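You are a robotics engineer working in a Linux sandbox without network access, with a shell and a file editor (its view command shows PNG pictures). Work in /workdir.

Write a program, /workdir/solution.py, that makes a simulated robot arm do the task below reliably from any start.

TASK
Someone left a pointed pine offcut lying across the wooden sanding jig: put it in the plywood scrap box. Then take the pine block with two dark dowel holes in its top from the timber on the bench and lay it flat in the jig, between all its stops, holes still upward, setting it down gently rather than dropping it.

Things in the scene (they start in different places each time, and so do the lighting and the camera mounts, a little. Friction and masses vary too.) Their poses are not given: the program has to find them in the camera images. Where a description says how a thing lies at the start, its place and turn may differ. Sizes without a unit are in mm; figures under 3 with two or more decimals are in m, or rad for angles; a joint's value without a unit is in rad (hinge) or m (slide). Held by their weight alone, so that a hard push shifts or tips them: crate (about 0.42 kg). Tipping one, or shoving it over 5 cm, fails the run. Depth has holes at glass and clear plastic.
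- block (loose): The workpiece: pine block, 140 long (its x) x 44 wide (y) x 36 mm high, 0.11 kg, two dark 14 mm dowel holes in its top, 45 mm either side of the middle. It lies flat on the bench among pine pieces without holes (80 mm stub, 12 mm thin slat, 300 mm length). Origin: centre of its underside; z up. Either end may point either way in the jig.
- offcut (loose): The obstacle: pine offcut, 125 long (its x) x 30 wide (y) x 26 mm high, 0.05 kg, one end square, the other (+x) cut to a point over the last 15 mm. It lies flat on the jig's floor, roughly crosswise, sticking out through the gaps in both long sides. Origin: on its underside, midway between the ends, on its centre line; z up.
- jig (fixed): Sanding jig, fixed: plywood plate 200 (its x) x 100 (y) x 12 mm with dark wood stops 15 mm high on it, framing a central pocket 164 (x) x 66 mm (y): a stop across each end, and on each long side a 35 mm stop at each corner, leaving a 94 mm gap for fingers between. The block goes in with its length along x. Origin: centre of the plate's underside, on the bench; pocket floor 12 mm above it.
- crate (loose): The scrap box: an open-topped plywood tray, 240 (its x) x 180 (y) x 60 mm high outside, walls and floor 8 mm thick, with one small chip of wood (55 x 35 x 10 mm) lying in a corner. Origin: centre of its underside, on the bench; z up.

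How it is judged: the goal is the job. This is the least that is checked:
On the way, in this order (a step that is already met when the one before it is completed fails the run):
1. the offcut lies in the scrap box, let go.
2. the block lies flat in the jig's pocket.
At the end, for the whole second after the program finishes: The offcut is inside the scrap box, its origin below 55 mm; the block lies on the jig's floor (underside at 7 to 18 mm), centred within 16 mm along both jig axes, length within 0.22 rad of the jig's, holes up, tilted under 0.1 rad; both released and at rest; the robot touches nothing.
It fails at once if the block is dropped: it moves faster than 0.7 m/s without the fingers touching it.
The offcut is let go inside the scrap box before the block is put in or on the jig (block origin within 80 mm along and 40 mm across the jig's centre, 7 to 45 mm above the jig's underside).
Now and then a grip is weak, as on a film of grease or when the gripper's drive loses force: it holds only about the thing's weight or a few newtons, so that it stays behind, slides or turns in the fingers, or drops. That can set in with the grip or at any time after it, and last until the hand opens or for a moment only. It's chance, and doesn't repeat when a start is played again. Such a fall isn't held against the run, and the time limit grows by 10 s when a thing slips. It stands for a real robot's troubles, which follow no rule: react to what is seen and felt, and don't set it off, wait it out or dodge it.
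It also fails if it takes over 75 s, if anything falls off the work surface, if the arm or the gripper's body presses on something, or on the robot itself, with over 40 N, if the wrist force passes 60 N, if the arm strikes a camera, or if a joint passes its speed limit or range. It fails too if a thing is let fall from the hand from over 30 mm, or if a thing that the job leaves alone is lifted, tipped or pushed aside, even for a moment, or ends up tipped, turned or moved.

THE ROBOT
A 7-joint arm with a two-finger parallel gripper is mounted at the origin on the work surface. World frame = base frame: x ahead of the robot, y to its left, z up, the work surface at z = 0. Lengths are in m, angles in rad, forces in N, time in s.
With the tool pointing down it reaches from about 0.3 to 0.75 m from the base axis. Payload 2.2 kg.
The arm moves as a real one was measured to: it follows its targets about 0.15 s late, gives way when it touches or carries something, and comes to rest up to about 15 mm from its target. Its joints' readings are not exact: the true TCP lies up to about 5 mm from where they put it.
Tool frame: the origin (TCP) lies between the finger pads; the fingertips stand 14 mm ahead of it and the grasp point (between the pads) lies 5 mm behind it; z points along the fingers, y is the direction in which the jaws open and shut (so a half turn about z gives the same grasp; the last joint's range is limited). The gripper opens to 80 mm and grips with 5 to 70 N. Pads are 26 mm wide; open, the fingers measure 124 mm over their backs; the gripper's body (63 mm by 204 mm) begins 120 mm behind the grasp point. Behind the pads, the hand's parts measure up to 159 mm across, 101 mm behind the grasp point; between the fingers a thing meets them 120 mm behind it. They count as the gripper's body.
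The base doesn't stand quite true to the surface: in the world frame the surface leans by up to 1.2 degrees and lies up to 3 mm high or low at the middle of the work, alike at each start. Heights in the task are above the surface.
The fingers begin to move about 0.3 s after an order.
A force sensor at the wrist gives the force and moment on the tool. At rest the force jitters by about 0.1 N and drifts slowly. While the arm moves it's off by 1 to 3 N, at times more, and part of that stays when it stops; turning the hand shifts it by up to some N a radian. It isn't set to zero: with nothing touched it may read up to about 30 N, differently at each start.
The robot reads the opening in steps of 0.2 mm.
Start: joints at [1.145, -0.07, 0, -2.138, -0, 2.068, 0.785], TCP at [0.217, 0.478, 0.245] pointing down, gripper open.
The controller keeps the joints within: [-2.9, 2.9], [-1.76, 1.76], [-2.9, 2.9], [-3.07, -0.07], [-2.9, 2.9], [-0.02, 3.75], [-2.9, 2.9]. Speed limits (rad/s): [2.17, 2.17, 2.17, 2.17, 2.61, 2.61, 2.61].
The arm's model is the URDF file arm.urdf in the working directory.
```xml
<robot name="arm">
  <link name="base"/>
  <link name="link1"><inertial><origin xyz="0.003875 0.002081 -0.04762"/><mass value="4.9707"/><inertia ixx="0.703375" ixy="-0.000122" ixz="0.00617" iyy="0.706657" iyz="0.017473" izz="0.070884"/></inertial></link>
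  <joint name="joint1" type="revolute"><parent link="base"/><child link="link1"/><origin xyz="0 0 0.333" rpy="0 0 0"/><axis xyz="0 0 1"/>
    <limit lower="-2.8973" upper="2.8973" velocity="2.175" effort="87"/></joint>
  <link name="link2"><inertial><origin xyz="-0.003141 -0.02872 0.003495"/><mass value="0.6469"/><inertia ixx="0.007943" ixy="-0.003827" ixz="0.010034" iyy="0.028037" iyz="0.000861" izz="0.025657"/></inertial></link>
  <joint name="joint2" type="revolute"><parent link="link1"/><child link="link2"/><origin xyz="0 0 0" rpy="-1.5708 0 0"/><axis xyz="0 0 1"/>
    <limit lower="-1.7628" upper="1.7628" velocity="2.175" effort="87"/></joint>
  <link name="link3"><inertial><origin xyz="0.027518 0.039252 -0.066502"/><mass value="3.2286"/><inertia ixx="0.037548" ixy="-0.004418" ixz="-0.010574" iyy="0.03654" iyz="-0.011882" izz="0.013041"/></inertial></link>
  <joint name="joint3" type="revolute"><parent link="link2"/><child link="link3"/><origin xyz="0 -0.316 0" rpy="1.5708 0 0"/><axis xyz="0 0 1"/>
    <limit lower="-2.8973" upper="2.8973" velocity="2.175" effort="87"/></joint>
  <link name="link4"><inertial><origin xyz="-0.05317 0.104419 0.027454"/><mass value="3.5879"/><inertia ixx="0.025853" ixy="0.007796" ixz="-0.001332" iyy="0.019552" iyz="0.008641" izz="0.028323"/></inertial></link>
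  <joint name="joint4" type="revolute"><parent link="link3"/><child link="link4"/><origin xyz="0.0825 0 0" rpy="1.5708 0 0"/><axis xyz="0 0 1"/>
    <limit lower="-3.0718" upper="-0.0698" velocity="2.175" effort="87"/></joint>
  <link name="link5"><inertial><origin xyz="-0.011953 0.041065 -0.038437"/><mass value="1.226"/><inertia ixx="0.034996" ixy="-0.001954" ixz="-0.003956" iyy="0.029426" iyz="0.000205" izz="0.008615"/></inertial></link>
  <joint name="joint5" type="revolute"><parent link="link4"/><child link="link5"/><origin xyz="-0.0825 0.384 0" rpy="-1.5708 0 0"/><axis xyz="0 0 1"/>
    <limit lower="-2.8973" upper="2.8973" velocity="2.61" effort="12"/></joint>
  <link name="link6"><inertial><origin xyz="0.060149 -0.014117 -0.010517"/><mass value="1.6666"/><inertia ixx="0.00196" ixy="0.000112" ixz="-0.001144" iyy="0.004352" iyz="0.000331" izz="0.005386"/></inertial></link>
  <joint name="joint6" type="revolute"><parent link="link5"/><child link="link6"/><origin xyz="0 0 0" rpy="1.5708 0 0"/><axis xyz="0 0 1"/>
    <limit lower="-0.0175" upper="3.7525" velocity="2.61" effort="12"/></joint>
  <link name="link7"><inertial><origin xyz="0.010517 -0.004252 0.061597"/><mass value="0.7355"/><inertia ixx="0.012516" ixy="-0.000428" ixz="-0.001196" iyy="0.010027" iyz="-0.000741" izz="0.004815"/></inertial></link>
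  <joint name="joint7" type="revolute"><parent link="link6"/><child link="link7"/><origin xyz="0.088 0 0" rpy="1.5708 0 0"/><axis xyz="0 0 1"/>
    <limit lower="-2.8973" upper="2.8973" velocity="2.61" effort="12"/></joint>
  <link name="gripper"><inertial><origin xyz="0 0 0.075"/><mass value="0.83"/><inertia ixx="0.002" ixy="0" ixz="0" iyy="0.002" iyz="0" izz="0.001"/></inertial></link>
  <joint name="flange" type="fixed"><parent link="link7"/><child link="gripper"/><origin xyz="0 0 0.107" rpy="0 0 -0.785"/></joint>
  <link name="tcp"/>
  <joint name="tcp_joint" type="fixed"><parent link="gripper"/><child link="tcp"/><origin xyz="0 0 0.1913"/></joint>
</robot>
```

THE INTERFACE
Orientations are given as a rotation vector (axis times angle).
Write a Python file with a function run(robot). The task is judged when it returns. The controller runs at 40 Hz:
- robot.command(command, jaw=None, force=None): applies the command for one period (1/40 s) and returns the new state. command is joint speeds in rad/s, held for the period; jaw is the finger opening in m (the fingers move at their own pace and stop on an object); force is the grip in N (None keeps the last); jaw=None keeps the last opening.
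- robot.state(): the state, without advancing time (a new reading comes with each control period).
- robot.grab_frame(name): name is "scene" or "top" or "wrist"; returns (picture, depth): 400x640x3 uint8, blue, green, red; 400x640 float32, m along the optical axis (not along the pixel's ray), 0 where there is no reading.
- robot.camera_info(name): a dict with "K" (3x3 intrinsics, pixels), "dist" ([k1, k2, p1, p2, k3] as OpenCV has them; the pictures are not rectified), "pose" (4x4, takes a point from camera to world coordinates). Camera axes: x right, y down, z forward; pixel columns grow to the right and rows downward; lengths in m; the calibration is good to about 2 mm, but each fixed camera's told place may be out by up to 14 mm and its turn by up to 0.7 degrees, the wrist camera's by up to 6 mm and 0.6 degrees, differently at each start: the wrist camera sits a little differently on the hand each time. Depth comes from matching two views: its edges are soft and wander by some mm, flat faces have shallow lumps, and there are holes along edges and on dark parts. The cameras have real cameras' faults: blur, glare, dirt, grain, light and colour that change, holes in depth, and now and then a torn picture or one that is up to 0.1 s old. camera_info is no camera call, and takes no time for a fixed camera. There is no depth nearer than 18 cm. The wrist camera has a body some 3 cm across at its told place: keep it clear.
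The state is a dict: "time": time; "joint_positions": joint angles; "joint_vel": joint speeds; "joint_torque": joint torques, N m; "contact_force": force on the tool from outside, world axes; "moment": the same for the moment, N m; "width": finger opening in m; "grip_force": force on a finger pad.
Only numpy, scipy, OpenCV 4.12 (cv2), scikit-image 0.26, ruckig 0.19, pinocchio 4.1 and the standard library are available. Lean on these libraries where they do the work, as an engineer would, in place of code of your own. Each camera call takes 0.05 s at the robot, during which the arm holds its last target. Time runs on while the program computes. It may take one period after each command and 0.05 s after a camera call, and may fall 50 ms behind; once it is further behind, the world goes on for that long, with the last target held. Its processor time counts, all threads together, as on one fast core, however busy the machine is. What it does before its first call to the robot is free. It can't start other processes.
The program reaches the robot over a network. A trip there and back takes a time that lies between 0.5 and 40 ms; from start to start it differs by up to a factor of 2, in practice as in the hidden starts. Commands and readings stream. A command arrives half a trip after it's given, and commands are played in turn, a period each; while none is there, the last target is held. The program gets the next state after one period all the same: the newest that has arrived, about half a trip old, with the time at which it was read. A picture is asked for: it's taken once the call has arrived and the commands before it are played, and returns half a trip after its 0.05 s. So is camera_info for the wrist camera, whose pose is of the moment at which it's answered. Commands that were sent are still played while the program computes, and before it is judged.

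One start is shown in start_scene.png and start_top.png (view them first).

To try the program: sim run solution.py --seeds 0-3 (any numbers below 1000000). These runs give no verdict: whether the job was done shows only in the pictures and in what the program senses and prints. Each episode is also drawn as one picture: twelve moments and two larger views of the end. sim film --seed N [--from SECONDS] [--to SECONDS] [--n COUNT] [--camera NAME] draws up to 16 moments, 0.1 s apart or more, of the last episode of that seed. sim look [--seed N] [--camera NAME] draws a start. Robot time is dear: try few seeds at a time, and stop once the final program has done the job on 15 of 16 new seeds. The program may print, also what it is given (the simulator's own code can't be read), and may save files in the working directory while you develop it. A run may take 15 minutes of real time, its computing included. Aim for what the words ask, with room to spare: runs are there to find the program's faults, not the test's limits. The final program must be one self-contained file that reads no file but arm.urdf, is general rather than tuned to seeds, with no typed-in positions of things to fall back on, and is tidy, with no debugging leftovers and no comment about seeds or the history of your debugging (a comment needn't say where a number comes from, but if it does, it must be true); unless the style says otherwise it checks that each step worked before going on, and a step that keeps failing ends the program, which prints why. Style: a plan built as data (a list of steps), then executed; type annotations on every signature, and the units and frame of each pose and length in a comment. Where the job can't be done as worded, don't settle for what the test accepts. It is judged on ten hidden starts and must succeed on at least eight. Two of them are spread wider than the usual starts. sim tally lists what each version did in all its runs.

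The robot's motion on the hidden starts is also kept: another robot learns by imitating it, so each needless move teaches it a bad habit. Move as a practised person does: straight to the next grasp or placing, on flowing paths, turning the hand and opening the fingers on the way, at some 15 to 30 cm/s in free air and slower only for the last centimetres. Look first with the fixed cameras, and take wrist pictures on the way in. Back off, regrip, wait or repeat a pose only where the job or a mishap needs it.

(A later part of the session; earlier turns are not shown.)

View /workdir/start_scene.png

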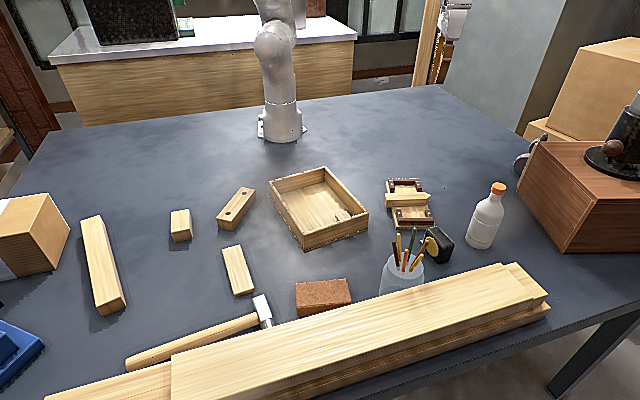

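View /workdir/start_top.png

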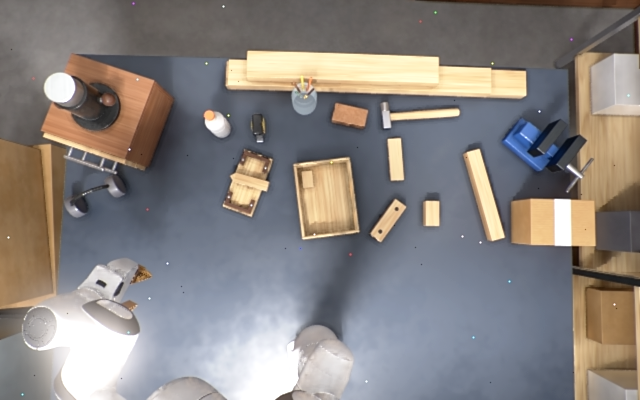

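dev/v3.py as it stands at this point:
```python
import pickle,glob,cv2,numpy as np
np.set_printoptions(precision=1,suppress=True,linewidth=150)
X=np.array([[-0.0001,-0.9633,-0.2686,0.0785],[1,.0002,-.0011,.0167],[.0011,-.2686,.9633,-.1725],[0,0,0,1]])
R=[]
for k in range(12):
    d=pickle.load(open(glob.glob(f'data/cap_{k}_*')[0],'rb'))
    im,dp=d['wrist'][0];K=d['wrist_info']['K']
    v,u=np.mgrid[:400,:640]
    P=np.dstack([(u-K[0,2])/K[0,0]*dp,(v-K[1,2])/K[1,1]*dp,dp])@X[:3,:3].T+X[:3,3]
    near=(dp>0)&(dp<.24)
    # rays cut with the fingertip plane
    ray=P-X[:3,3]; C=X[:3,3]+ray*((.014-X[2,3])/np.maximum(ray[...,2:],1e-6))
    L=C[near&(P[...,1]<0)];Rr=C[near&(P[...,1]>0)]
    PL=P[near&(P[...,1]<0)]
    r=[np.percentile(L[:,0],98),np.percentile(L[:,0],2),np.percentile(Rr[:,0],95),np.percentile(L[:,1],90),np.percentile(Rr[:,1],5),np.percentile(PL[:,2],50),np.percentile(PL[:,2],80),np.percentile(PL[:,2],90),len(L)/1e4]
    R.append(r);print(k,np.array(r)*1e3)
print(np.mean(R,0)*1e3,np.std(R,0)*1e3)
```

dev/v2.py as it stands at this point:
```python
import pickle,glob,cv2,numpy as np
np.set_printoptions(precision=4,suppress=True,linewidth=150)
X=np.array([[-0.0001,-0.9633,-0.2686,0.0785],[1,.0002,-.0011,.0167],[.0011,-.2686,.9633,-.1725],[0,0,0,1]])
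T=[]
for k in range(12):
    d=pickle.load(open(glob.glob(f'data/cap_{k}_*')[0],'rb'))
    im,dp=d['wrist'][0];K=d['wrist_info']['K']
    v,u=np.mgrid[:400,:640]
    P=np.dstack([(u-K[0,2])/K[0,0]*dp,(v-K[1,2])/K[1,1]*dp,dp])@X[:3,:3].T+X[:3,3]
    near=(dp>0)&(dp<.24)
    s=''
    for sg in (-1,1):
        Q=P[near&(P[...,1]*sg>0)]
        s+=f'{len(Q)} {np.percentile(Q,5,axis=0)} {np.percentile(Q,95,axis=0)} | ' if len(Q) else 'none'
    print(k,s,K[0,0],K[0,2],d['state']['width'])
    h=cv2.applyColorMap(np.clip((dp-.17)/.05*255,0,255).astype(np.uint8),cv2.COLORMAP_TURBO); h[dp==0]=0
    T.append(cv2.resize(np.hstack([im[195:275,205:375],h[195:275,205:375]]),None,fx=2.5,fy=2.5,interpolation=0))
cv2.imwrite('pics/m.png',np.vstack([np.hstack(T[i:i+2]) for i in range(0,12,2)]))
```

```bash
cd /workdir; cat > solution.py <<'E'
"""Put the offcut in the scrap box, then lay the holed block in the sanding jig.

Things are found by matching their shapes to height maps made from depth pictures: first the top
camera's, then the wrist camera's on the way down to each grasp. PLAN, at the end, lists the steps.

Units are m, rad, s and N throughout. Frames:
  world  the robot's base frame as the joint readings give it, z up; "z" always means world z.
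  tool   origin at the TCP, z along the fingers, y along the jaws' travel.
  own    a thing's frame: origin under its middle, x along its length.
A "height" is measured from the bench surface. A "yaw" is the turn of an x axis about world z.
"""
from __future__ import annotations

from collections.abc import Callable, Iterable
from dataclasses import dataclass, replace
from functools import cache
from typing import Any

import cv2
import numpy as np
import pinocchio as pin
import ruckig
from scipy import ndimage

cv2.setNumThreads(1)

Array = np.ndarray
Robot = Any
Rect = tuple[float, float, float, float]  # x from, x to, y from, y to; m, in the frame named at its use

# Arm
PERIOD = 0.025  # s, one control period
LAG = 0.17  # s by which the arm follows its target
TRIM_RATE = 3.0  # 1/s, gain of the integrator that takes out the arm's sticking
TRIM_LIMIT = np.array([0.02, 0.02, 0.02, 0.06, 0.06, 0.06])  # m along, rad about, the world axes
JOINT_SPEED = 0.75 * np.array([2.17] * 4 + [2.61] * 3)  # rad/s
MOVED_JOINTS = [0, 1, 3, 4, 5, 6]  # joint 3 stays put, which keeps the elbow up
WRIST_TURN = (-1.9, 3.45)  # rad, tool yaw less the TCP's bearing from the base, that joint 7 allows
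REACH = (0.27, 0.80)  # m from the base axis
TRAVEL_SPEED, RISE_SPEED, APPROACH_SPEED, TOUCH_SPEED = 0.27, 0.20, 0.15, 0.04  # m/s
TURN_SPEED = 1.2  # rad/s
TOUCH_FORCE, PRESS_FORCE, CRASH_FORCE = 3.0, 12.0, 22.0  # N

# Hand
TIP = 0.014  # m, tool z of the fingertips
TIP_CORNER_X = 0.008  # m, tool x of the fingertip corners nearest the wrist camera
TIP_GAP = 0.007  # m from a gripped part's underside up to the fingertips
JAW_GAP = 0.010  # m between each open pad and the part
GRIP_FORCE, EASED_GRIP_FORCE = 30.0, 8.0  # N
# Outline (tool frame) of each piece of the hand, with its lowest point in m above the TCP.
HAND: list[tuple[Rect, float]] = [
    ((-0.013, 0.013, -0.055, 0.055), -TIP),  # fingers
    ((-0.032, 0.032, -0.102, 0.102), 0.106),  # body
    ((0.030, 0.100, -0.040, 0.040), 0.150),  # wrist camera
]
CLEARANCE = 0.025  # m kept above whatever is passed over
LOOK_HEIGHT, SEARCH_HEIGHT = 0.16, 0.23  # m, TCP heights for a known part and for a lost one

# Cameras
WORK_AREA: Rect = (0.15, 0.85, -0.70, 0.70)  # world frame
EXPOSURE = 0.05  # s from the moment of a picture to the state that follows it
COARSE_CELL, TOP_CELL, WRIST_CELL = 0.006, 0.004, 0.002  # m, sides of height map cells

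# Things
JIG_FLOOR, JIG_STOPS, CRATE_FLOOR = 0.012, 0.027, 0.008  # m, heights
HOLE_OFFSET = 0.045  # m along the block from its middle to each dowel hole
ATTEMPTS = 4  # failures of one step that end the program


class StepFailed(Exception):
    """A step did not do its job; the message says why."""


# ---------------------------------------------------------------------------------- geometry

def rotation(yaw: float) -> Array:
    """2x2 matrix that turns by yaw (rad)."""
    return np.array([[np.cos(yaw), -np.sin(yaw)], [np.sin(yaw), np.cos(yaw)]])


def half_turn_wrap(angle: float) -> float:
    """The angle (rad) reduced to within a quarter turn of zero, as a half turn changes nothing."""
    return (angle + np.pi / 2) % np.pi - np.pi / 2


def inside(xy: Array, rect: Rect, margin: float = 0.0) -> Array:
    """Which points (..., 2) lie within margin (m) of a rectangle given in the same frame."""
    x, y = xy[..., 0], xy[..., 1]
    return (x > rect[0] - margin) & (x < rect[1] + margin) & (y > rect[2] - margin) & (y < rect[3] + margin)


def square(centre: Array, radius: float) -> Rect:
    """The square reaching radius (m) each way from centre (m), in centre's frame."""
    return centre[0] - radius, centre[0] + radius, centre[1] - radius, centre[1] + radius


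@dataclass(frozen=True)
class Pose:
    """Where a thing lies, or where the hand is when it points down."""
    xy: Array  # m, world frame
    yaw: float  # rad, world frame
    z: float = 0.0  # m, world z of a thing's underside or of the TCP

    def to_world(self, own: Array) -> Array:
        """Points (..., 2; m) from this pose's frame to the world frame."""
        return self.xy + own @ rotation(self.yaw).T

    def to_own(self, world: Array) -> Array:
        """Points (..., 2; m) from the world frame to this pose's frame."""
        return (world - self.xy) @ rotation(self.yaw)


def hand_yaws(xy: Array, yaw: float) -> list[float]:
    """The tool yaws (rad, world) along the line yaw that the wrist can take at xy (m, world)."""
    bearing = np.arctan2(xy[1], xy[0])
    turns = half_turn_wrap(yaw) + np.pi * np.arange(-2, 3)
    return [float(turn) for turn in turns if WRIST_TURN[0] < turn - bearing < WRIST_TURN[1]]


# ------------------------------------------------------------------------------------ shapes

@dataclass(frozen=True)
class Layer:
    """A region of a shape in which the surface must lie between two heights."""
    rects: tuple[Rect, ...]  # own frame; one quarter, mirrored about both axes
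    low: float  # m, height
    high: float  # m, height


Shape = tuple[Layer, ...]


def frame(x: float, y: float, width: float) -> tuple[Rect, ...]:
    """One quarter of a band width (m) wide around a rectangle with half sides x and y (m)."""
    return (x, x + width, 0.0, y + width), (0.0, x, y, y + width)


JIG: Shape = (
    Layer(((0.047, 0.082, 0.0, 0.033),), 0.005, 0.0195),  # pocket floor, clear of the offcut
    Layer(((0.082, 0.094, 0.0, 0.045), (0.047, 0.082, 0.033, 0.045)), 0.0195, 0.034),  # stops
    Layer(((0.100, 0.112, 0.0, 0.062), (0.047, 0.100, 0.050, 0.062)), -1.0, 0.008),  # bench around
)
CRATE: Shape = (
    Layer(((0.0, 0.100, 0.0, 0.070),), 0.0, 0.025),  # floor
    Layer(frame(0.112, 0.082, 0.008), 0.035, 0.075),  # walls
    Layer(frame(0.126, 0.096, 0.010), -1.0, 0.035),  # bench around
)


@dataclass(frozen=True)
class Part:
    """A pine bar that the robot moves."""
    name: str
    length: float  # m, own x
    width: float  # m, own y
    thickness: float  # m, own z
    holed: bool

    @property
    def outline(self) -> Rect:
        """Seen from above, in its own frame."""
        return -self.length / 2, self.length / 2, -self.width / 2, self.width / 2

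    def shape(self, base: float) -> Shape:
        """The bar lying flat with its underside at height base (m)."""
        x, y, top = self.length / 2, self.width / 2, base + self.thickness
        return (Layer(((0.0, x, 0.0, y),), top - 0.008, top + 0.008),
                Layer(((0.0, x, y, y + 0.010),), -1.0, top - 0.008),
                Layer(((x, x + 0.010, 0.0, y),), -1.0, top - 0.008))


OFFCUT = Part("offcut", 0.118, 0.030, 0.026, holed=False)  # its point counts for half its length
BLOCK = Part("block", 0.140, 0.044, 0.036, holed=True)


@cache
def stencil(rects: tuple[Rect, ...], radius: int, cell: float) -> Array:
    """Square picture, radius cells of cell (m) each way, of the share of each cell the rects cover."""
    edges = np.arange(-radius - 0.5, radius + 1) * cell

    def cover(start: float, stop: float) -> Array:
        share = np.diff(np.clip(edges, start, stop)) / cell
        return share + share[::-1]

    return sum(np.outer(cover(r[0], r[1]), cover(r[2], r[3])) for r in rects).astype(np.float32)


# -------------------------------------------------------------------------------- perception

@dataclass(frozen=True)
class Match:
    """A shape's best place in a height map."""
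    pose: Pose  # z is not set
    misfit: float  # share of the seen cells at a wrong height
    seen: float  # share of the shape that has depth

    @property
    def good(self) -> bool:
        return self.misfit < 0.27 and self.seen > 0.35


@dataclass(frozen=True)
class HeightMap:
    """Heights on a grid whose rows follow world x and columns world y."""
    heights: Array  # m, NaN where unseen
    origin: Array  # m, world xy of the middle of the first cell
    cell: float  # m

    def centres(self) -> Array:
        """World xy (m) of every cell, shaped (rows, columns, 2)."""
        return self.origin + np.moveaxis(np.indices(self.heights.shape), 0, -1) * self.cell

    def within(self, pose: Pose, rect: Rect) -> Array:
        """The seen heights (m) in a rectangle given in pose's frame."""
        spots = np.mgrid[rect[0]:rect[1]:self.cell, rect[2]:rect[3]:self.cell].reshape(2, -1).T
        index = (pose.to_world(spots + self.cell / 2) - self.origin) / self.cell
        values = ndimage.map_coordinates(self.heights, index.T, order=0, cval=np.nan)
        return values[np.isfinite(values)]

    def match(self, shape: Shape, yaws: Iterable[float]) -> Match:
        """The best place for the whole shape in this map, trying each of yaws (rad, world)."""
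        radius = int(np.ceil(shape_radius(shape) / self.cell))
        seen = np.isfinite(self.heights)
        heights = np.nan_to_num(self.heights)
        wrong = [np.clip(0.5 + np.maximum(layer.low - heights, heights - layer.high) / 0.004, 0, 1) * seen
                 for layer in shape]
        costs = [(w + 0.25 * ~seen).astype(np.float32) for w in wrong]
        upright = [stencil(layer.rects, radius, self.cell) for layer in shape]
        trials = []
        for yaw in yaws:
            turn = cv2.getRotationMatrix2D((radius, radius), np.degrees(yaw), 1.0)
            masks = [cv2.warpAffine(s, turn, s.shape) / (s.sum() * len(shape)) for s in upright]
            total = sum(cv2.matchTemplate(c, m, cv2.TM_CCORR) for c, m in zip(costs, masks))
            trials.append((total.min(), yaw, total, masks))
        lowest, _, total, masks = min(trials, key=lambda trial: trial[0])
        row, column = np.unravel_index(total.argmin(), total.shape)
        window = np.s_[row:row + 2 * radius + 1, column:column + 2 * radius + 1]
        share = sum(float((m * seen[window]).sum()) for m in masks)
        misfit = sum(float((m * w[window]).sum()) for m, w in zip(masks, wrong)) / max(share, 1e-6)
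        # Averaging over the near-best places and turns resolves finer than a cell and a step.
        index = np.array(ndimage.center_of_mass(np.maximum(lowest + 0.02 - total, 0) * ndimage.binary_dilation(
            total == lowest, np.ones((3, 3)), iterations=2)))
        turns = np.array([half_turn_wrap(trial[1] - trials[0][1]) for trial in trials])
        scores = np.array([trial[0] for trial in trials])
        turns = half_turn_wrap(turns - turns[scores.argmin()])
        weights = np.maximum(lowest + 0.02 - scores, 0) * (np.abs(turns) < 0.1)
        yaw = trials[scores.argmin()][1] + float(np.average(turns, weights=weights))
        return Match(Pose(self.origin + (index + radius) * self.cell, yaw), misfit, share)


def shape_radius(shape: Shape) -> float:
    """Distance (m) from a shape's middle to its farthest corner."""
    return max(float(np.hypot(r[1], r[3])) for layer in shape for r in layer.rects)


class Camera:
    """A camera's lens: turns depth into points and points into pixels."""

    def __init__(self, info: dict[str, Array]) -> None:
        self.matrix, self.distortion = info["K"], info["dist"]
        pixels = np.indices((400, 640), np.float32)[::-1].reshape(2, -1).T
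        flat = cv2.undistortPoints(pixels[:, None].copy(), self.matrix, self.distortion)[:, 0]
        self.rays = np.c_[flat, np.ones(len(flat), np.float32)]  # camera frame, z = 1

    def points(self, depth: Array, pose: Array) -> Array:
        """The points (n, 3; m) that have depth, in the frame into which pose (4x4) takes the camera's."""
        valid = np.flatnonzero(depth > 0)
        pose = pose.astype(np.float32)
        return (self.rays[valid] * depth.ravel()[valid, None]) @ pose[:3, :3].T + pose[:3, 3]

    def pixels(self, points: Array, pose: Array) -> Array:
        """Column and row of world points (n, 3; m), for a camera at pose (4x4, camera to world)."""
        local = (points - pose[:3, 3]) @ pose[:3, :3]
        return cv2.projectPoints(local, np.zeros(3), np.zeros(3), self.matrix, self.distortion)[0][:, 0]


class View:
    """One picture with its depth, levelled on the bench surface that it shows."""

    def __init__(self, camera: Camera, picture: Array, depth: Array, pose: Array) -> None:
        """pose (4x4) takes camera to world coordinates."""
        self.camera, self.picture, self.pose = camera, picture, pose
        points = camera.points(depth, pose)
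        points = points[inside(points, WORK_AREA, 0.1)]
        self.plane = self.fit_bench(points[::23])  # bench z = plane . (x, y, 1), world frame
        self.xy = points[:, :2]  # m, world frame
        self.heights = points[:, 2] - self.xy @ self.plane[:2] - self.plane[2]  # m

    @staticmethod
    def fit_bench(points: Array) -> Array:
        """The plane through the bench's points (n, 3; m, world), leaving out what lies on it."""
        points = points[np.abs(points[:, 2]) < 0.05]
        if len(points) < 200:
            raise StepFailed("the camera gives no depth on the bench")
        terms = np.c_[points[:, :2], np.ones(len(points))]
        plane = np.array([0.0, 0.0, np.percentile(points[:, 2], 30)])
        for band in (0.015, 0.008, 0.005, 0.004, 0.004):
            near = np.abs(terms @ plane - points[:, 2]) < band
            plane = np.linalg.lstsq(terms[near], points[near, 2], rcond=None)[0]
        return plane

    def bench_z(self, xy: Array) -> float:
        """World z (m) of the bench at xy (m, world)."""
        return float(self.plane @ np.r_[xy, 1.0])

    def height_map(self, area: Rect, cell: float) -> HeightMap:
        """The highest point in each cell (m) of an area (world frame)."""
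        origin = np.array([area[0], area[2]])
        size = np.ceil((np.array([area[1], area[3]]) - origin) / cell).astype(int) + 1
        chosen = np.flatnonzero(inside(self.xy, area))
        index = np.rint((self.xy[chosen] - origin) / cell).astype(int)
        heights = np.full(size.prod(), -np.inf)
        np.maximum.at(heights, index[:, 0] * size[1] + index[:, 1], self.heights[chosen])
        return HeightMap(np.where(np.isinf(heights), np.nan, heights).reshape(size), origin, cell)

    def refine(self, shape: Shape, guess: Pose, cell: float, reach: float = 0.012) -> Match:
        """Match a shape that lies within reach (m) and a few degrees of guess."""
        grid = self.height_map(square(guess.xy, shape_radius(shape) + reach + cell), cell)
        return grid.match(shape, guess.yaw + np.radians(np.arange(-7.5, 8, 2.5)))

    def search(self, shape: Shape, area: Rect, cell: float) -> Match:
        """Match a shape lying at any turn with its middle anywhere in an area (world frame)."""
        pad = shape_radius(shape) + COARSE_CELL
        grid = self.height_map((area[0] - pad, area[1] + pad, area[2] - pad, area[3] + pad), COARSE_CELL)
        return self.refine(shape, grid.match(shape, np.radians(np.arange(0, 180, 7.5))).pose, cell)

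    def seated(self, part: Part, pose: Pose) -> Pose:
        """pose with the z of the part's underside, from the measured height of the middle of its top."""
        top = self.height_map(square(pose.xy, 0.04), TOP_CELL).within(pose, (-0.03, 0.03, -0.008, 0.008))
        if len(top) < 5:
            raise StepFailed(f"there is no depth on the top of the {part.name}")
        return replace(pose, z=self.bench_z(pose.xy) + float(np.median(top)) - part.thickness)

    def shows_hole(self, block: Pose) -> bool:
        """Whether the block's top is dark at a dowel hole's place (the fingers may hide the other)."""
        spots = np.mgrid[-0.004:0.0041:0.002, -0.004:0.0041:0.002].reshape(2, -1).T

        def brightness(x: float) -> float:
            xy = block.to_world(spots + (x, 0.0))
            pixels = self.camera.pixels(np.c_[xy, np.full(len(xy), block.z + BLOCK.thickness)], self.pose)
            red = ndimage.map_coordinates(self.picture[..., 2], pixels.T[::-1], order=0, mode="nearest")
            return float(np.percentile(red, 30))

        return any(brightness(side * HOLE_OFFSET) < 0.75 * brightness(side * HOLE_OFFSET / 2) for side in (-1, 1))


def merged_depth(depths: list[Array]) -> Array:
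    """Mean (m) of the readings at each pixel, 0 where there is none."""
    stack = np.array(depths)
    return stack.sum(0) / np.maximum((stack > 0).sum(0), 1).astype(np.float32)


def calibrated_mount(camera: Camera, depth: Array, told: Array, opening: float) -> Array:
    """The wrist camera's pose (4x4, camera to tool), shifted from the told one so that the
    fingertips, opening (m) apart, are seen where they are."""
    points = camera.points(np.where(depth < 0.24, depth, 0), told)
    rays = points - told[:3, 3]
    tips = told[:2, 3] + rays[:, :2] * (TIP - told[2, 3]) / rays[:, 2:]  # m, tool xy at the tips' z
    left = tips[inside(tips, square(np.array([0.0, -opening / 2]), 0.035))]
    right = tips[inside(tips, square(np.array([0.0, opening / 2]), 0.035))]
    mount = told.copy()
    if min(len(left), len(right)) >= 10:
        corner = (np.percentile(left[:, 0], 98) + np.percentile(right[:, 0], 95)) / 2
        middle = (np.percentile(left[:, 1], 90) + np.percentile(right[:, 1], 5)) / 2
        mount[:2, 3] -= np.clip([corner - TIP_CORNER_X, middle], -0.008, 0.008)
    return mount


def obstacle_map(view: View, hand: Array) -> HeightMap:
    """Heights to stay above, leaving out the robot, whose hand is at hand (m, world xy)."""
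    grid = view.height_map(WORK_AREA, COARSE_CELL)
    glass = ndimage.binary_opening(np.isnan(grid.heights), np.ones((7, 7)))
    heights = np.where(glass, 0.12, ndimage.median_filter(np.nan_to_num(grid.heights), 2))
    centres = grid.centres()
    robot = (np.linalg.norm(centres - hand, axis=-1) < 0.2) | (np.linalg.norm(centres, axis=-1) < REACH[0])
    heights[robot] = 0.0
    return replace(grid, heights=ndimage.maximum_filter(heights, 7))


# ------------------------------------------------------------------------------------ motion

class Glide:
    """Jerk-limited motion of some coordinates toward a goal that may change at any moment."""

    def __init__(self, start: list[float], acceleration: list[float]) -> None:
        count = len(start)
        self.generator = ruckig.Ruckig(count, PERIOD)
        self.input, self.output = ruckig.InputParameter(count), ruckig.OutputParameter(count)
        self.input.current_position = self.input.target_position = start
        self.input.max_velocity = [1.0] * count
        self.input.max_acceleration = acceleration
        self.input.max_jerk = [6 * a for a in acceleration]
        self.input.synchronization = ruckig.Synchronization.Phase

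    @property
    def position(self) -> Array:
        return np.array(self.input.current_position)

    @property
    def goal(self) -> Array:
        return np.array(self.input.target_position)

    def aim(self, goal: list[float], speed: list[float]) -> None:
        self.input.target_position, self.input.max_velocity = goal, speed

    def advance(self) -> None:
        self.generator.update(self.input, self.output)
        self.output.pass_to_input(self.input)


class Arm:
    """Moves the hand, pointing down. Level and vertical motion run apart, so that they can overlap."""

    def __init__(self, robot: Robot, model: pin.Model) -> None:
        self.robot, self.model, self.data = robot, model, model.createData()
        self.tcp_frame = model.getFrameId("tcp")
        self.state = robot.state()
        self.target = self.state["joint_positions"].copy()  # rad, as commanded so far
        start = self.tool(self.target)
        yaw = float(np.arctan2(start.rotation[1, 0], start.rotation[0, 0]))
        self.level = Glide([*start.translation[:2], yaw], [0.7, 0.7, 3.0])  # world x, y, yaw
        self.vertical = Glide([start.translation[2]], [0.8])  # world z
        self.expected = np.r_[self.level.position, self.vertical.position]  # x, y, yaw, z after the lag
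        self.trim = np.zeros(6)  # m along and rad about the world axes, added to the wanted pose
        self.hand = Pose(start.translation[:2], yaw, start.translation[2])  # as measured
        self.rest_force = self.state["contact_force"].copy()  # N, world: the reading in free air
        self.pressing = False  # in contact, where the trim must not push on
        self.jaw, self.grip = self.state["width"], GRIP_FORCE  # m, N: as ordered

    def tool(self, joints: Array) -> pin.SE3:
        """The tool's pose in the world frame at the given joint angles (rad)."""
        pin.framesForwardKinematics(self.model, self.data, joints)
        return self.data.oMf[self.tcp_frame].copy()

    @staticmethod
    def error(wanted: Array, actual: pin.SE3) -> Array:
        """Shift (m) and turn (rad), world axes, from actual to the wanted x, y, yaw and z."""
        x, y, yaw, z = wanted
        down = pin.rpy.rpyToMatrix(np.pi, 0.0, yaw)
        return np.r_[np.array([x, y, z]) - actual.translation, pin.log3(down @ actual.rotation.T)]

    @property
    def push(self) -> Array:
        """Force on the tool from outside (N, world axes)."""
        return self.state["contact_force"] - self.rest_force

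    @property
    def distance_left(self) -> float:
        """Level distance (m) from the measured TCP to its goal."""
        return float(np.linalg.norm(self.level.goal[:2] - self.hand.xy))

    def lined_up(self, distance: float) -> bool:
        """Whether the hand is within distance (m) of the vertical through its goal, and turned to it."""
        return self.distance_left < distance and abs(self.level.goal[2] - self.hand.yaw) < 10 * distance

    def aim(self, xy: Array, yaw: float) -> None:
        """Head for xy (m, world) and yaw (rad, world) along a straight line."""
        way = np.abs(xy - self.level.position[:2])
        shares = np.maximum(way / max(np.linalg.norm(way), 1e-6), 0.3)
        self.level.aim([*xy, yaw], [*(TRAVEL_SPEED * shares), TURN_SPEED])

    def aim_z(self, z: float, speed: float) -> None:
        """Head for world z (m) at speed (m/s)."""
        self.vertical.aim([z], [speed])

    def tick(self) -> None:
        """Run one control period."""
        self.level.advance()
        self.vertical.advance()
        wanted = np.r_[self.level.position, self.vertical.position]
        jacobian = pin.computeFrameJacobian(self.model, self.data, self.target, self.tcp_frame,
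                                            pin.LOCAL_WORLD_ALIGNED)
        speeds = np.zeros(7)
        speeds[MOVED_JOINTS] = np.linalg.solve(
            jacobian[:, MOVED_JOINTS], self.error(wanted, self.tool(self.target)) + self.trim) / PERIOD
        speeds /= max(1.0, np.max(np.abs(speeds) / JOINT_SPEED))
        self.target += speeds * PERIOD
        before = self.state["time"]
        self.state = self.robot.command(speeds, jaw=self.jaw, force=self.grip)
        self.expected += (wanted - self.expected) * (1 - np.exp((before - self.state["time"]) / LAG))
        actual = self.tool(self.state["joint_positions"])
        error = self.error(self.expected, actual)
        self.hand = Pose(actual.translation[:2], self.expected[2] - error[5], actual.translation[2])
        if not self.pressing:
            # While an axis moves fast its error is mostly lag, which needs no trim.
            behind = np.abs(self.error(wanted, actual) - error)
            gain = TRIM_RATE / (1 + (behind / TRIM_LIMIT) ** 2)
            self.trim = np.clip(self.trim + gain * error * PERIOD, -TRIM_LIMIT, TRIM_LIMIT)

    def run_until(self, done: Callable[[], bool], timeout: float = 8.0) -> bool:
        """Move on until done() holds; False if timeout (s) passes first."""
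        deadline = self.state["time"] + timeout
        while not done():
            if self.state["time"] > deadline:
                return False
            self.tick()
            if np.linalg.norm(self.push) > CRASH_FORCE and not self.pressing:
                self.aim(self.hand.xy, self.hand.yaw)
                raise StepFailed("the hand ran into something")
        return True

    def photograph(self) -> tuple[Array, Array, Array]:
        """A wrist picture, its depth (m), and the tool's pose (4x4, world frame) when it was taken."""
        before = self.robot.state()
        picture, depth = self.robot.grab_frame("wrist")
        after = self.robot.state()
        elapsed = max(after["time"] - EXPOSURE - before["time"], 0.0)
        return picture, depth, self.tool(before["joint_positions"] + before["joint_vel"] * elapsed).homogeneous


# --------------------------------------------------------------------------------------- job

class Job:
    """The steps, and what has been learnt about the scene. All poses are in the world frame."""

    def __init__(self, robot: Robot) -> None:
        model = pin.buildModelFromUrdf("arm.urdf")
        self.robot, self.arm = robot, Arm(robot, model)
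        self.home = self.arm.hand  # out of the top camera's way
        top, wrist = robot.camera_info("top"), robot.camera_info("wrist")
        self.top, self.wrist = Camera(top), Camera(wrist)
        self.top_pose = top["pose"].copy()  # 4x4, camera to world
        self.told_mount = np.linalg.inv(self.arm.tool(self.arm.target).homogeneous) @ wrist["pose"]
        self.mount = self.told_mount  # 4x4, wrist camera to tool
        self.poses: dict[str, Pose] = {}
        self.bases: dict[str, float] = {}  # m, height of what each part lies on
        self.lost: set[str] = set()  # parts that must be looked for around their last known pose
        self.jig_seen_close = False
        self.obstacles: HeightMap
        self.bench: Callable[[Array], float]  # world z (m) of the bench at a world xy (m)
        self.free_end = 1.0  # sign of the crate's own x at the end without the chip
        self.held: Part | None = None
        self.held_offset = 0.0  # m, tool x of the held part's middle

    # Looking

    def top_view(self) -> View:
        frames = [self.robot.grab_frame("top") for _ in range(3)]
        return View(self.top, frames[-1][0], merged_depth([depth for _, depth in frames]), self.top_pose)

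    def wrist_view(self) -> View:
        picture, depth, tool = self.arm.photograph()
        return View(self.wrist, picture, depth, tool @ self.mount)

    def survey(self) -> None:
        """Find everything with the top camera, and calibrate the wrist camera on the fingertips."""
        view = self.top_view()
        area = (REACH[0], REACH[1], WORK_AREA[2] + 0.1, WORK_AREA[3] - 0.1)
        self.bases = {OFFCUT.name: JIG_FLOOR, BLOCK.name: 0.0}
        for name, shape in (("jig", JIG), ("crate", CRATE), (BLOCK.name, BLOCK.shape(0.0)),
                            (OFFCUT.name, OFFCUT.shape(JIG_FLOOR))):
            match = view.search(shape, square(self.poses["jig"].xy, 0.05) if name == OFFCUT.name else area, TOP_CELL)
            if not match.good:
                raise StepFailed(f"the top camera does not show the {name}")
            self.poses[name] = match.pose
        self.obstacles = obstacle_map(view, self.home.xy)
        crate = self.poses["crate"]
        floor = view.height_map(square(crate.xy, 0.15), TOP_CELL)
        ends = [floor.within(crate, (x - 0.025, x + 0.025, -0.068, 0.068)) for x in (-0.072, 0.072)]
        self.free_end = 1.0 if np.percentile(ends[0], 88) > np.percentile(ends[1], 88) else -1.0

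        shots = [self.arm.photograph() for _ in range(2)]
        mounts = [calibrated_mount(self.wrist, depth, self.told_mount, self.arm.state["width"])
                  for _, depth, _ in shots]
        self.mount = np.mean(mounts, axis=0)
        picture, depth, tool = shots[-1]
        self.bench = View(self.wrist, picture, depth, tool @ self.mount).bench_z

    def adopt_jig(self, jig: Pose) -> None:
        """Take the jig's pose from the wrist camera, and move what the top camera saw along with it."""
        shift = jig.xy - self.poses["jig"].xy
        for name in ("crate", BLOCK.name):
            self.poses[name] = replace(self.poses[name], xy=self.poses[name].xy + shift)
        self.obstacles = replace(self.obstacles, origin=self.obstacles.origin + shift)
        self.top_pose[:2, 3] += shift
        self.poses["jig"] = jig

    def relocate(self, part: Part) -> None:
        """Find a part that got away: from above where it was last, failing that with the top camera."""
        arm, last = self.arm, self.poses[part.name]
        arm.jaw = 0.08
        over = Pose(last.xy, arm.hand.yaw, self.bench(last.xy) + SEARCH_HEIGHT)
        for stand, look, radius, cell in ((over, self.wrist_view, 0.12, WRIST_CELL),
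                                          (self.home, self.top_view, 0.25, TOP_CELL)):
            self.travel(stand)
            arm.run_until(lambda: arm.lined_up(0.005) and abs(arm.hand.z - stand.z) < 0.01, 2.0)
            view = look()
            matches = {base: view.search(part.shape(base), square(last.xy, radius), cell)
                       for base in (0.0, JIG_FLOOR, 0.02, JIG_STOPS)}
            good = [base for base, match in matches.items() if match.good]
            if good:
                base = min(good, key=lambda b: matches[b].misfit + 0.25 * (1 - matches[b].seen))
                pose = view.seated(part, matches[base].pose)
                self.poses[part.name], self.bases[part.name] = pose, pose.z - view.bench_z(pose.xy)
                self.lost.discard(part.name)
                return
        raise StepFailed(f"the {part.name} is not to be seen lying flat near where it got away")

    # Moving

    def safe_z(self, hand: Pose) -> float:
        """The lowest TCP z (m, world) at which the hand and its load clear what stands there."""
        pieces = list(HAND)
        if self.held:
            x0, x1, y0, y1 = self.held.outline
            pieces.append(((x0 + self.held_offset, x1 + self.held_offset, y0, y1), -TIP - TIP_GAP))
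        return self.bench(hand.xy) + CLEARANCE + max(
            self.obstacles.within(hand, rect).max(initial=0.0) - lowest for rect, lowest in pieces)

    def check_hold(self) -> None:
        """Fail if the jaws have closed past the part that should be between them."""
        if self.held and self.arm.state["width"] < self.held.width - 0.006:
            raise StepFailed(f"the {self.held.name} slipped from the fingers")

    def travel(self, goal: Pose, jaw: float | None = None) -> None:
        """Arc up, over whatever is in the way and down toward goal, setting the opening to jaw (m) on
        the way. Returns, still moving, a few centimetres short, so that the next motion can flow on."""
        arm = self.arm
        start = arm.level.position
        way = np.r_[goal.xy, goal.yaw] - start
        length = float(np.linalg.norm(way[:2]))
        shares = np.linspace(0, 1, int(length / 0.03) + 3)
        floors = np.array([self.safe_z(Pose(start[:2] + s * way[:2], start[2] + s * way[2])) for s in shares])

        def cleared() -> bool:
            self.check_hold()
            return arm.hand.z > floors[shares * length < 0.08].max() - CLEARANCE - 0.01

        def arriving() -> bool:
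            self.check_hold()
            z = max(goal.z, floors[(1 - shares) * length < arm.distance_left + 0.02].max())
            arm.aim_z(z, RISE_SPEED if z > arm.hand.z else APPROACH_SPEED)
            return arm.lined_up(0.04)

        arm.aim_z(max(goal.z, floors.max()), RISE_SPEED)
        arm.run_until(cleared)
        arm.pressing, arm.jaw = False, jaw or arm.jaw
        arm.aim(goal.xy, goal.yaw)
        if not arm.run_until(arriving):
            raise StepFailed("the arm did not get to its goal")

    def lower(self, z: float, stop: Callable[[], bool]) -> bool:
        """Go down toward TCP z (m, world), slowly for the last centimetres, until stop() holds."""
        arm = self.arm

        def stopped() -> bool:
            arm.aim_z(z, APPROACH_SPEED if arm.vertical.position[0] - z > 0.04 else TOUCH_SPEED)
            return stop()

        arm.rest_force = arm.state["contact_force"].copy()
        return arm.run_until(stopped, 3.5)

    def grasp_at(self, part: Part, offset: float = 0.0) -> Pose:
        """The hand's pose that grips a part with the part's middle at tool x = offset (m), turned the
        way round that clears tall neighbours and needs the least turning."""
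        pose, arm = self.poses[part.name], self.arm
        z = pose.z + TIP_GAP + TIP
        options = [Pose(pose.xy, yaw, z) for yaw in hand_yaws(pose.xy, pose.yaw)]
        grasp = min(options, key=lambda option: abs(option.yaw - arm.level.goal[2]))
        return replace(grasp, xy=grasp.to_world(np.array([-offset, 0.0])))

    def finger_room(self, part: Part, view: View) -> float:
        """Tool x (m) of the part's middle for the most central grip at which both fingers have room."""
        grasp = self.grasp_at(part)
        grid = view.height_map(square(grasp.xy, 0.08), WRIST_CELL)
        tips = self.bases[part.name] + TIP_GAP
        near, far = part.width / 2 + 0.006, part.width / 2 + JAW_GAP + 0.012

        def blocked(offset: float) -> int:
            return sum(int((grid.within(grasp, (-offset - 0.015, -offset + 0.015, *y)) > tips).sum())
                       for y in ((near, far), (-far, -near))) // 15

        return min((0.0, 0.012, -0.012, 0.024, -0.024), key=blocked)

    def close_in(self, part: Part) -> None:
        """Sink toward a part, correcting its pose from wrist pictures until two in a row agree."""
        arm = self.arm
        bench = self.bench(self.poses[part.name].xy)
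        hover = self.bases[part.name] + part.thickness + TIP + 0.015  # m, TCP height with the tips clear
        arm.aim_z(bench + hover, APPROACH_SPEED)
        previous, trouble = None, f"the wrist camera does not show the {part.name}"
        for height in (hover + 0.075, hover + 0.035, hover + 0.01, hover + 0.01, hover + 0.01):
            arm.run_until(lambda: arm.hand.z < bench + height, 2.0)
            view = self.wrist_view()
            reach = 0.012 if previous else 0.03
            match = view.refine(part.shape(self.bases[part.name]), self.poses[part.name], WRIST_CELL, reach)
            if not match.good:
                continue
            pose = self.poses[part.name] = view.seated(part, match.pose)
            self.held_offset = self.finger_room(part, view)
            grasp = self.grasp_at(part, self.held_offset)
            arm.aim(grasp.xy, grasp.yaw)
            arm.tick()
            if not self.jig_seen_close:
                jig = view.refine(JIG, self.poses["jig"], WRIST_CELL, reach)
                if not jig.good:
                    trouble = "the wrist camera does not show the jig"
                    continue
                self.adopt_jig(replace(jig.pose, z=view.bench_z(jig.pose.xy)))
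            if part.holed and not view.shows_hole(pose):
                trouble = f"the {part.name} does not lie with its holes up"
                continue
            if previous and np.linalg.norm(np.r_[pose.xy - previous.xy, pose.z - previous.z]) < 0.005:
                self.jig_seen_close, self.bench = True, view.bench_z
                return
            previous, trouble = pose, f"the wrist pictures disagree on where the {part.name} is"
        raise StepFailed(trouble)

    def pick(self, part: Part) -> None:
        """Grip a part across its middle."""
        arm = self.arm
        if part.name in self.lost:
            self.relocate(part)
        grasp = self.grasp_at(part)
        if not REACH[0] < np.linalg.norm(grasp.xy) < REACH[1]:
            raise StepFailed(f"the {part.name} is out of reach")
        self.travel(replace(grasp, z=self.bench(grasp.xy) + LOOK_HEIGHT), jaw=part.width + 2 * JAW_GAP)
        self.close_in(part)
        if not arm.run_until(lambda: arm.lined_up(0.004), 3.0):
            raise StepFailed(f"the hand does not settle over the {part.name}")
        z = self.grasp_at(part).z
        self.lower(z, lambda: arm.hand.z < z + 0.007 or arm.push[2] > 2 * TOUCH_FORCE)
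        if arm.hand.z > z + 0.009:
            raise StepFailed(f"the fingers met something on the way down to the {part.name}")
        arm.jaw, arm.grip = 0.0, GRIP_FORCE
        arm.run_until(lambda: arm.state["grip_force"] > 1.0, 1.0)
        arm.pressing = True
        arm.run_until(lambda: arm.state["grip_force"] > 0.7 * GRIP_FORCE, 0.4)
        if abs(arm.state["width"] - part.width) > 0.005:
            raise StepFailed(f"the jaws closed to {arm.state['width'] * 1000:.0f} mm, not on the {part.name}")
        self.held = part

    def set_down(self, part: Part, spot: Pose, base: float) -> Pose:
        """Lay the held part at spot (its yaw is the hand's), on a floor of height base (m), and let go.
        Returns the part's pose as the wrist camera sees it on the way up."""
        arm = self.arm
        z = spot.z + TIP_GAP + TIP
        self.travel(Pose(spot.to_world(np.array([-self.held_offset, 0.0])), spot.yaw, z + 0.035))

        def above() -> bool:
            self.check_hold()
            return arm.lined_up(0.004)

        def landed() -> bool:
            self.check_hold()
            arm.pressing = arm.pressing or arm.push[2] > TOUCH_FORCE
            if arm.pressing and arm.hand.z > z + 0.007:
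                # It hangs low or askew: an eased grip lets the floor push it flat.
                arm.grip = EASED_GRIP_FORCE
                return arm.push[2] > PRESS_FORCE
            return arm.pressing

        if not arm.run_until(above, 3.0):
            raise StepFailed(f"the hand does not settle over the place for the {part.name}")
        if not self.lower(z - 0.012, landed) and arm.hand.z > z + 0.007 and not arm.pressing:
            raise StepFailed(f"the {part.name} did not come down")
        self.let_go(part)
        top = z + 0.09
        arm.aim_z(top, RISE_SPEED)
        for look_z in (top - 0.035, top - 0.01, top - 0.005):
            arm.run_until(lambda: arm.hand.z > look_z, 2.0)
            arm.pressing = False
            view = self.wrist_view()
            match = view.refine(part.shape(base), spot, WRIST_CELL, 0.02)
            if match.good:
                pose = view.seated(part, match.pose)
                if not part.holed or view.shows_hole(pose):
                    return replace(pose, z=pose.z - view.bench_z(pose.xy) + self.bench(pose.xy))
        raise StepFailed(f"the {part.name} does not lie where it was set down")

    def let_go(self, part: Part) -> None:
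        """Stop pressing down and open the jaws."""
        arm = self.arm
        arm.pressing = True
        arm.aim_z(arm.hand.z - 0.001, TOUCH_SPEED)
        arm.jaw, arm.grip = part.width + 2 * JAW_GAP, GRIP_FORCE
        self.poses[part.name], self.held = arm.hand, None
        if not arm.run_until(lambda: arm.state["width"] > part.width + JAW_GAP / 2, 2.0):
            raise StepFailed("the jaws did not open")

    def put_in_crate(self, part: Part) -> None:
        """Lay the held part on the crate's floor, clear of the walls and the chip."""
        crate = self.poses["crate"]
        xy = crate.to_world(np.array([0.02 * self.free_end, 0.0]))
        now, block = self.arm.hand.yaw, self.poses[BLOCK.name]

        def turning(yaw: float) -> float:
            return 1.1 * abs(yaw - now) + min(abs(later - yaw) for later in hand_yaws(block.xy, block.yaw))

        yaw = min((y for skew in np.linspace(-0.6, 0.6, 7) for y in hand_yaws(xy, crate.yaw + skew)), key=turning)
        pose = self.set_down(part, Pose(xy, yaw, self.bench(xy) + CRATE_FLOOR), CRATE_FLOOR)
        if not inside(crate.to_own(pose.xy), (-0.1, 0.1, -0.07, 0.07)):
            raise StepFailed(f"the {part.name} is not in the scrap box")

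    def put_in_jig(self, part: Part) -> None:
        """Lay the held part in the middle of the jig's pocket."""
        jig = self.poses["jig"]
        yaw = min(hand_yaws(jig.xy, jig.yaw), key=lambda y: abs(y - self.arm.hand.yaw))
        pose = self.set_down(part, Pose(jig.xy, yaw, jig.z + JIG_FLOOR), JIG_FLOOR)
        if (np.abs(jig.to_own(pose.xy)).max() > 0.013 or abs(half_turn_wrap(pose.yaw - jig.yaw)) > 0.15
                or pose.z - self.bench(pose.xy) > JIG_FLOOR + 0.005):
            raise StepFailed(f"the {part.name} does not lie flat between the stops")

    def come_to_rest(self) -> None:
        """Let the last motion run out."""
        arm = self.arm
        arm.run_until(lambda: np.abs(arm.state["joint_vel"]).max() < 0.03, 1.5)

    def recover(self, part: Part) -> None:
        """After a failed step: put down whatever is still held, and mark the part as to be looked for."""
        arm = self.arm
        if self.held:
            arm.aim(arm.hand.xy, arm.hand.yaw)
            if arm.state["width"] > part.width - 0.006:
                self.lower(self.bench(arm.hand.xy) + TIP_GAP + TIP, lambda: arm.push[2] > TOUCH_FORCE)
            self.let_go(part)
        arm.jaw, arm.pressing = part.width + 2 * JAW_GAP, True
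        arm.run_until(lambda: arm.state["width"] > part.width + JAW_GAP / 2, 2.0)
        self.lost.add(part.name)


@dataclass(frozen=True)
class Step:
    """One entry of the plan."""
    name: str
    action: Callable[..., None]  # a method of Job, given the part if there is one
    part: Part | None = None
    back: int = 0  # steps to go back when this one fails


PLAN: list[Step] = [
    Step("survey the bench", Job.survey),
    Step("pick up the offcut", Job.pick, OFFCUT),
    Step("put the offcut in the scrap box", Job.put_in_crate, OFFCUT, back=1),
    Step("pick up the block", Job.pick, BLOCK),
    Step("lay the block in the jig", Job.put_in_jig, BLOCK, back=1),
    Step("come to rest", Job.come_to_rest),
]


def run(robot: Robot) -> None:
    """Carry out the plan, going back after a failed step and giving up on one that keeps failing."""
    job = Job(robot)
    failures = [0] * len(PLAN)
    index = 0
    while index < len(PLAN):
        step = PLAN[index]
        try:
            step.action(job, *([step.part] if step.part else []))
            index += 1
        except StepFailed as reason:
            failures[index] += 1
            print(f"{job.arm.state['time']:.1f} s: could not {step.name}: {reason}")
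            if step.part:
                job.recover(step.part)
            if failures[index] == ATTEMPTS:
                print(f"Stopped: {ATTEMPTS} tries to {step.name} failed, the last because {reason}.")
                return
            index -= step.back
    print("Done: the offcut is in the scrap box and the block lies in the jig.")
E
cat > dev/off.py <<'E'
import sys,pickle,glob,time,numpy as np,cv2
sys.path.insert(0,'/workdir');import solution as S
np.set_printoptions(precision=4,suppress=True,linewidth=190)
class R:
    def __init__(s,d): s.d=d;s.i=0
    def state(s): return s.d['state']
    def camera_info(s,n): return s.d[n+'_info']
    def grab_frame(s,n): s.i+=1;return s.d[n][s.i%len(s.d[n])]
o=S.View.search
def srch(self,*a):
    m=o(self,*a);print(f'[{m.pose.xy} {np.degrees(m.pose.yaw):.0f} mis {m.misfit:.2f} seen {m.seen:.2f}]',end=' ');return m
S.View.search=srch
T=[]
for k in range(12):
    d=pickle.load(open(glob.glob(f'data/cap_{k}_*')[0],'rb'))
    t=time.process_time();j=S.Job(R(d));t1=time.process_time()
    try:j.survey()
    except S.StepFailed as e: print(e);continue
    print('\n',k,f'{t1-t:.2f} {time.process_time()-t1:.2f}',j.free_end*np.cos(j.poses['crate'].yaw),(j.mount-j.told_mount)[:2,3])
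    im=cv2.applyColorMap(np.clip(j.obstacles.heights/.2*255,0,255).astype(np.uint8),cv2.COLORMAP_TURBO)
    im=cv2.resize(im,None,fx=2,fy=2,interpolation=0)
    for n,(a,b) in dict(jig=(.1,.05),crate=(.12,.09),block=(.07,.022),offcut=(.06,.015)).items():
        p=(j.poses[n].to_world(np.array([[a,b],[a,-b],[-a,-b],[-a,b]]))-j.obstacles.origin)/.003
        cv2.polylines(im,[p[:,::-1].astype(np.int32)],True,(255,255,255))
    T.append(im[::-1,::-1])
cv2.imwrite('pics/m.png',np.vstack([np.hstack(T[i:i+3]) for i in range(0,len(T)//3*3,3)]))
E
OMP_NUM_THREADS=1 python3 dev/off.py
```

View /workdir/pics/m.png

```text
[[0.352  0.4336] 23 mis 0.27 seen 0.98] the top camera does not show the jig
[[0.484  0.1228] 161 mis 0.20 seen 1.00] [[0.5456 0.3431] 170 mis 0.05 seen 0.91] [[ 0.4543 -0.0753] 35 mis 0.07 seen 1.00] [[0.4849 0.1193] 69 mis 0.11 seen 1.00] 
 1 0.08 0.29 -0.9853316598618218 [ 0.0035 -0.0014]
[[0.4036 0.3254] 4 mis 0.20 seen 0.98] [[0.5291 0.0709] 172 mis 0.12 seen 0.97] [[ 0.5162 -0.2428] 101 mis 0.10 seen 0.97] [[0.396  0.3218] 91 mis 0.09 seen 0.96] 
 2 0.06 0.24 -0.9914448613738104 [ 0.     -0.0001]
[[0.6391 0.1332] 159 mis 0.20 seen 0.98] [[0.4762 0.4211] 171 mis 0.07 seen 0.89] [[ 0.442  -0.4152] -5 mis 0.06 seen 0.92] [[0.6419 0.139 ] 69 mis 0.10 seen 0.99] 
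 3 0.06 0.32 -0.988915163838584 [-0.0031 -0.0006]
[[0.4289 0.2744] 171 mis 0.18 seen 0.99] [[ 0.5154 -0.0049] 169 mis 0.11 seen 0.97] [[ 0.4594 -0.2777] 152 mis 0.06 seen 0.96] [[0.4328 0.2699] 77 mis 0.11 seen 0.96] 
 4 0.06 0.30 -0.9817518759487539 [-0.0062 -0.0018]
[[0.436 0.088] 176 mis 0.20 seen 1.00] [[0.5794 0.2531] -3 mis 0.07 seen 0.92] [[ 0.5681 -0.2725] 94 mis 0.07 seen 0.94] [[0.4286 0.0788] 67 mis 0.14 seen 1.00] 
 5 0.06 0.29 -0.9988410232091167 [ 0.0006 -0.0014]
[[0.4123 0.28  ] 168 mis 0.17 seen 0.99] [[0.591  0.0397] 7 mis 0.09 seen 0.96] [[ 0.4901 -0.4524] 68 mis 0.07 seen 0.92] [[0.4108 0.2722] 68 mis 0.10 seen 0.98] 
 6 0.07 0.30 -0.9926756003601716 [-0.0005  0.0014]
[[0.4758 0.0174] 12 mis 0.19 seen 1.00] [[0.4974 0.3491] -4 mis 0.06 seen 0.91] [[ 0.5395 -0.2416] 55 mis 0.07 seen 0.98] [[0.4773 0.0139] 91 mis 0.10 seen 1.00] 
 7 0.05 0.23 -0.9981104450711945 [0.0013 0.0016]
[[0.5186 0.3245] 12 mis 0.18 seen 0.98] [[0.6099 0.0713] 9 mis 0.11 seen 0.95] [[ 0.5611 -0.1893] 17 mis 0.07 seen 0.97] [[0.5148 0.3216] 89 mis 0.11 seen 0.97] 
 8 0.04 0.21 -0.9872687519998186 [-0.0005 -0.0028]
[[0.5036 0.0507] 163 mis 0.20 seen 1.00] [[0.3998 0.3867] 7 mis 0.14 seen 0.92] [[ 0.6891 -0.1819] 100 mis 0.07 seen 0.96] [[0.5141 0.0551] 76 mis 0.12 seen 1.00] 
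 9 0.04 0.23 -0.9926051063268463 [0.0018 0.0037]
[[ 0.5034 -0.0005] 157 mis 0.20 seen 1.00] [[0.4618 0.2703] 171 mis 0.07 seen 0.93] [[ 0.3861 -0.2674] 20 mis 0.07 seen 0.97] [[ 0.5046 -0.0031] 76 mis 0.11 seen 1.00] 
 10 0.04 0.29 -0.9889108916137413 [ 0.0031 -0.0027]
[[0.4759 0.3865] 166 mis 0.20 seen 0.98] [[0.4966 0.1816] 170 mis 0.09 seen 0.95] [[ 0.4131 -0.0784] -1 mis 0.09 seen 0.99] [[0.4767 0.3753] 64 mis 0.11 seen 0.95] 
 11 0.05 0.23 -0.9849861270120985 [-0.0015  0.0007]
```

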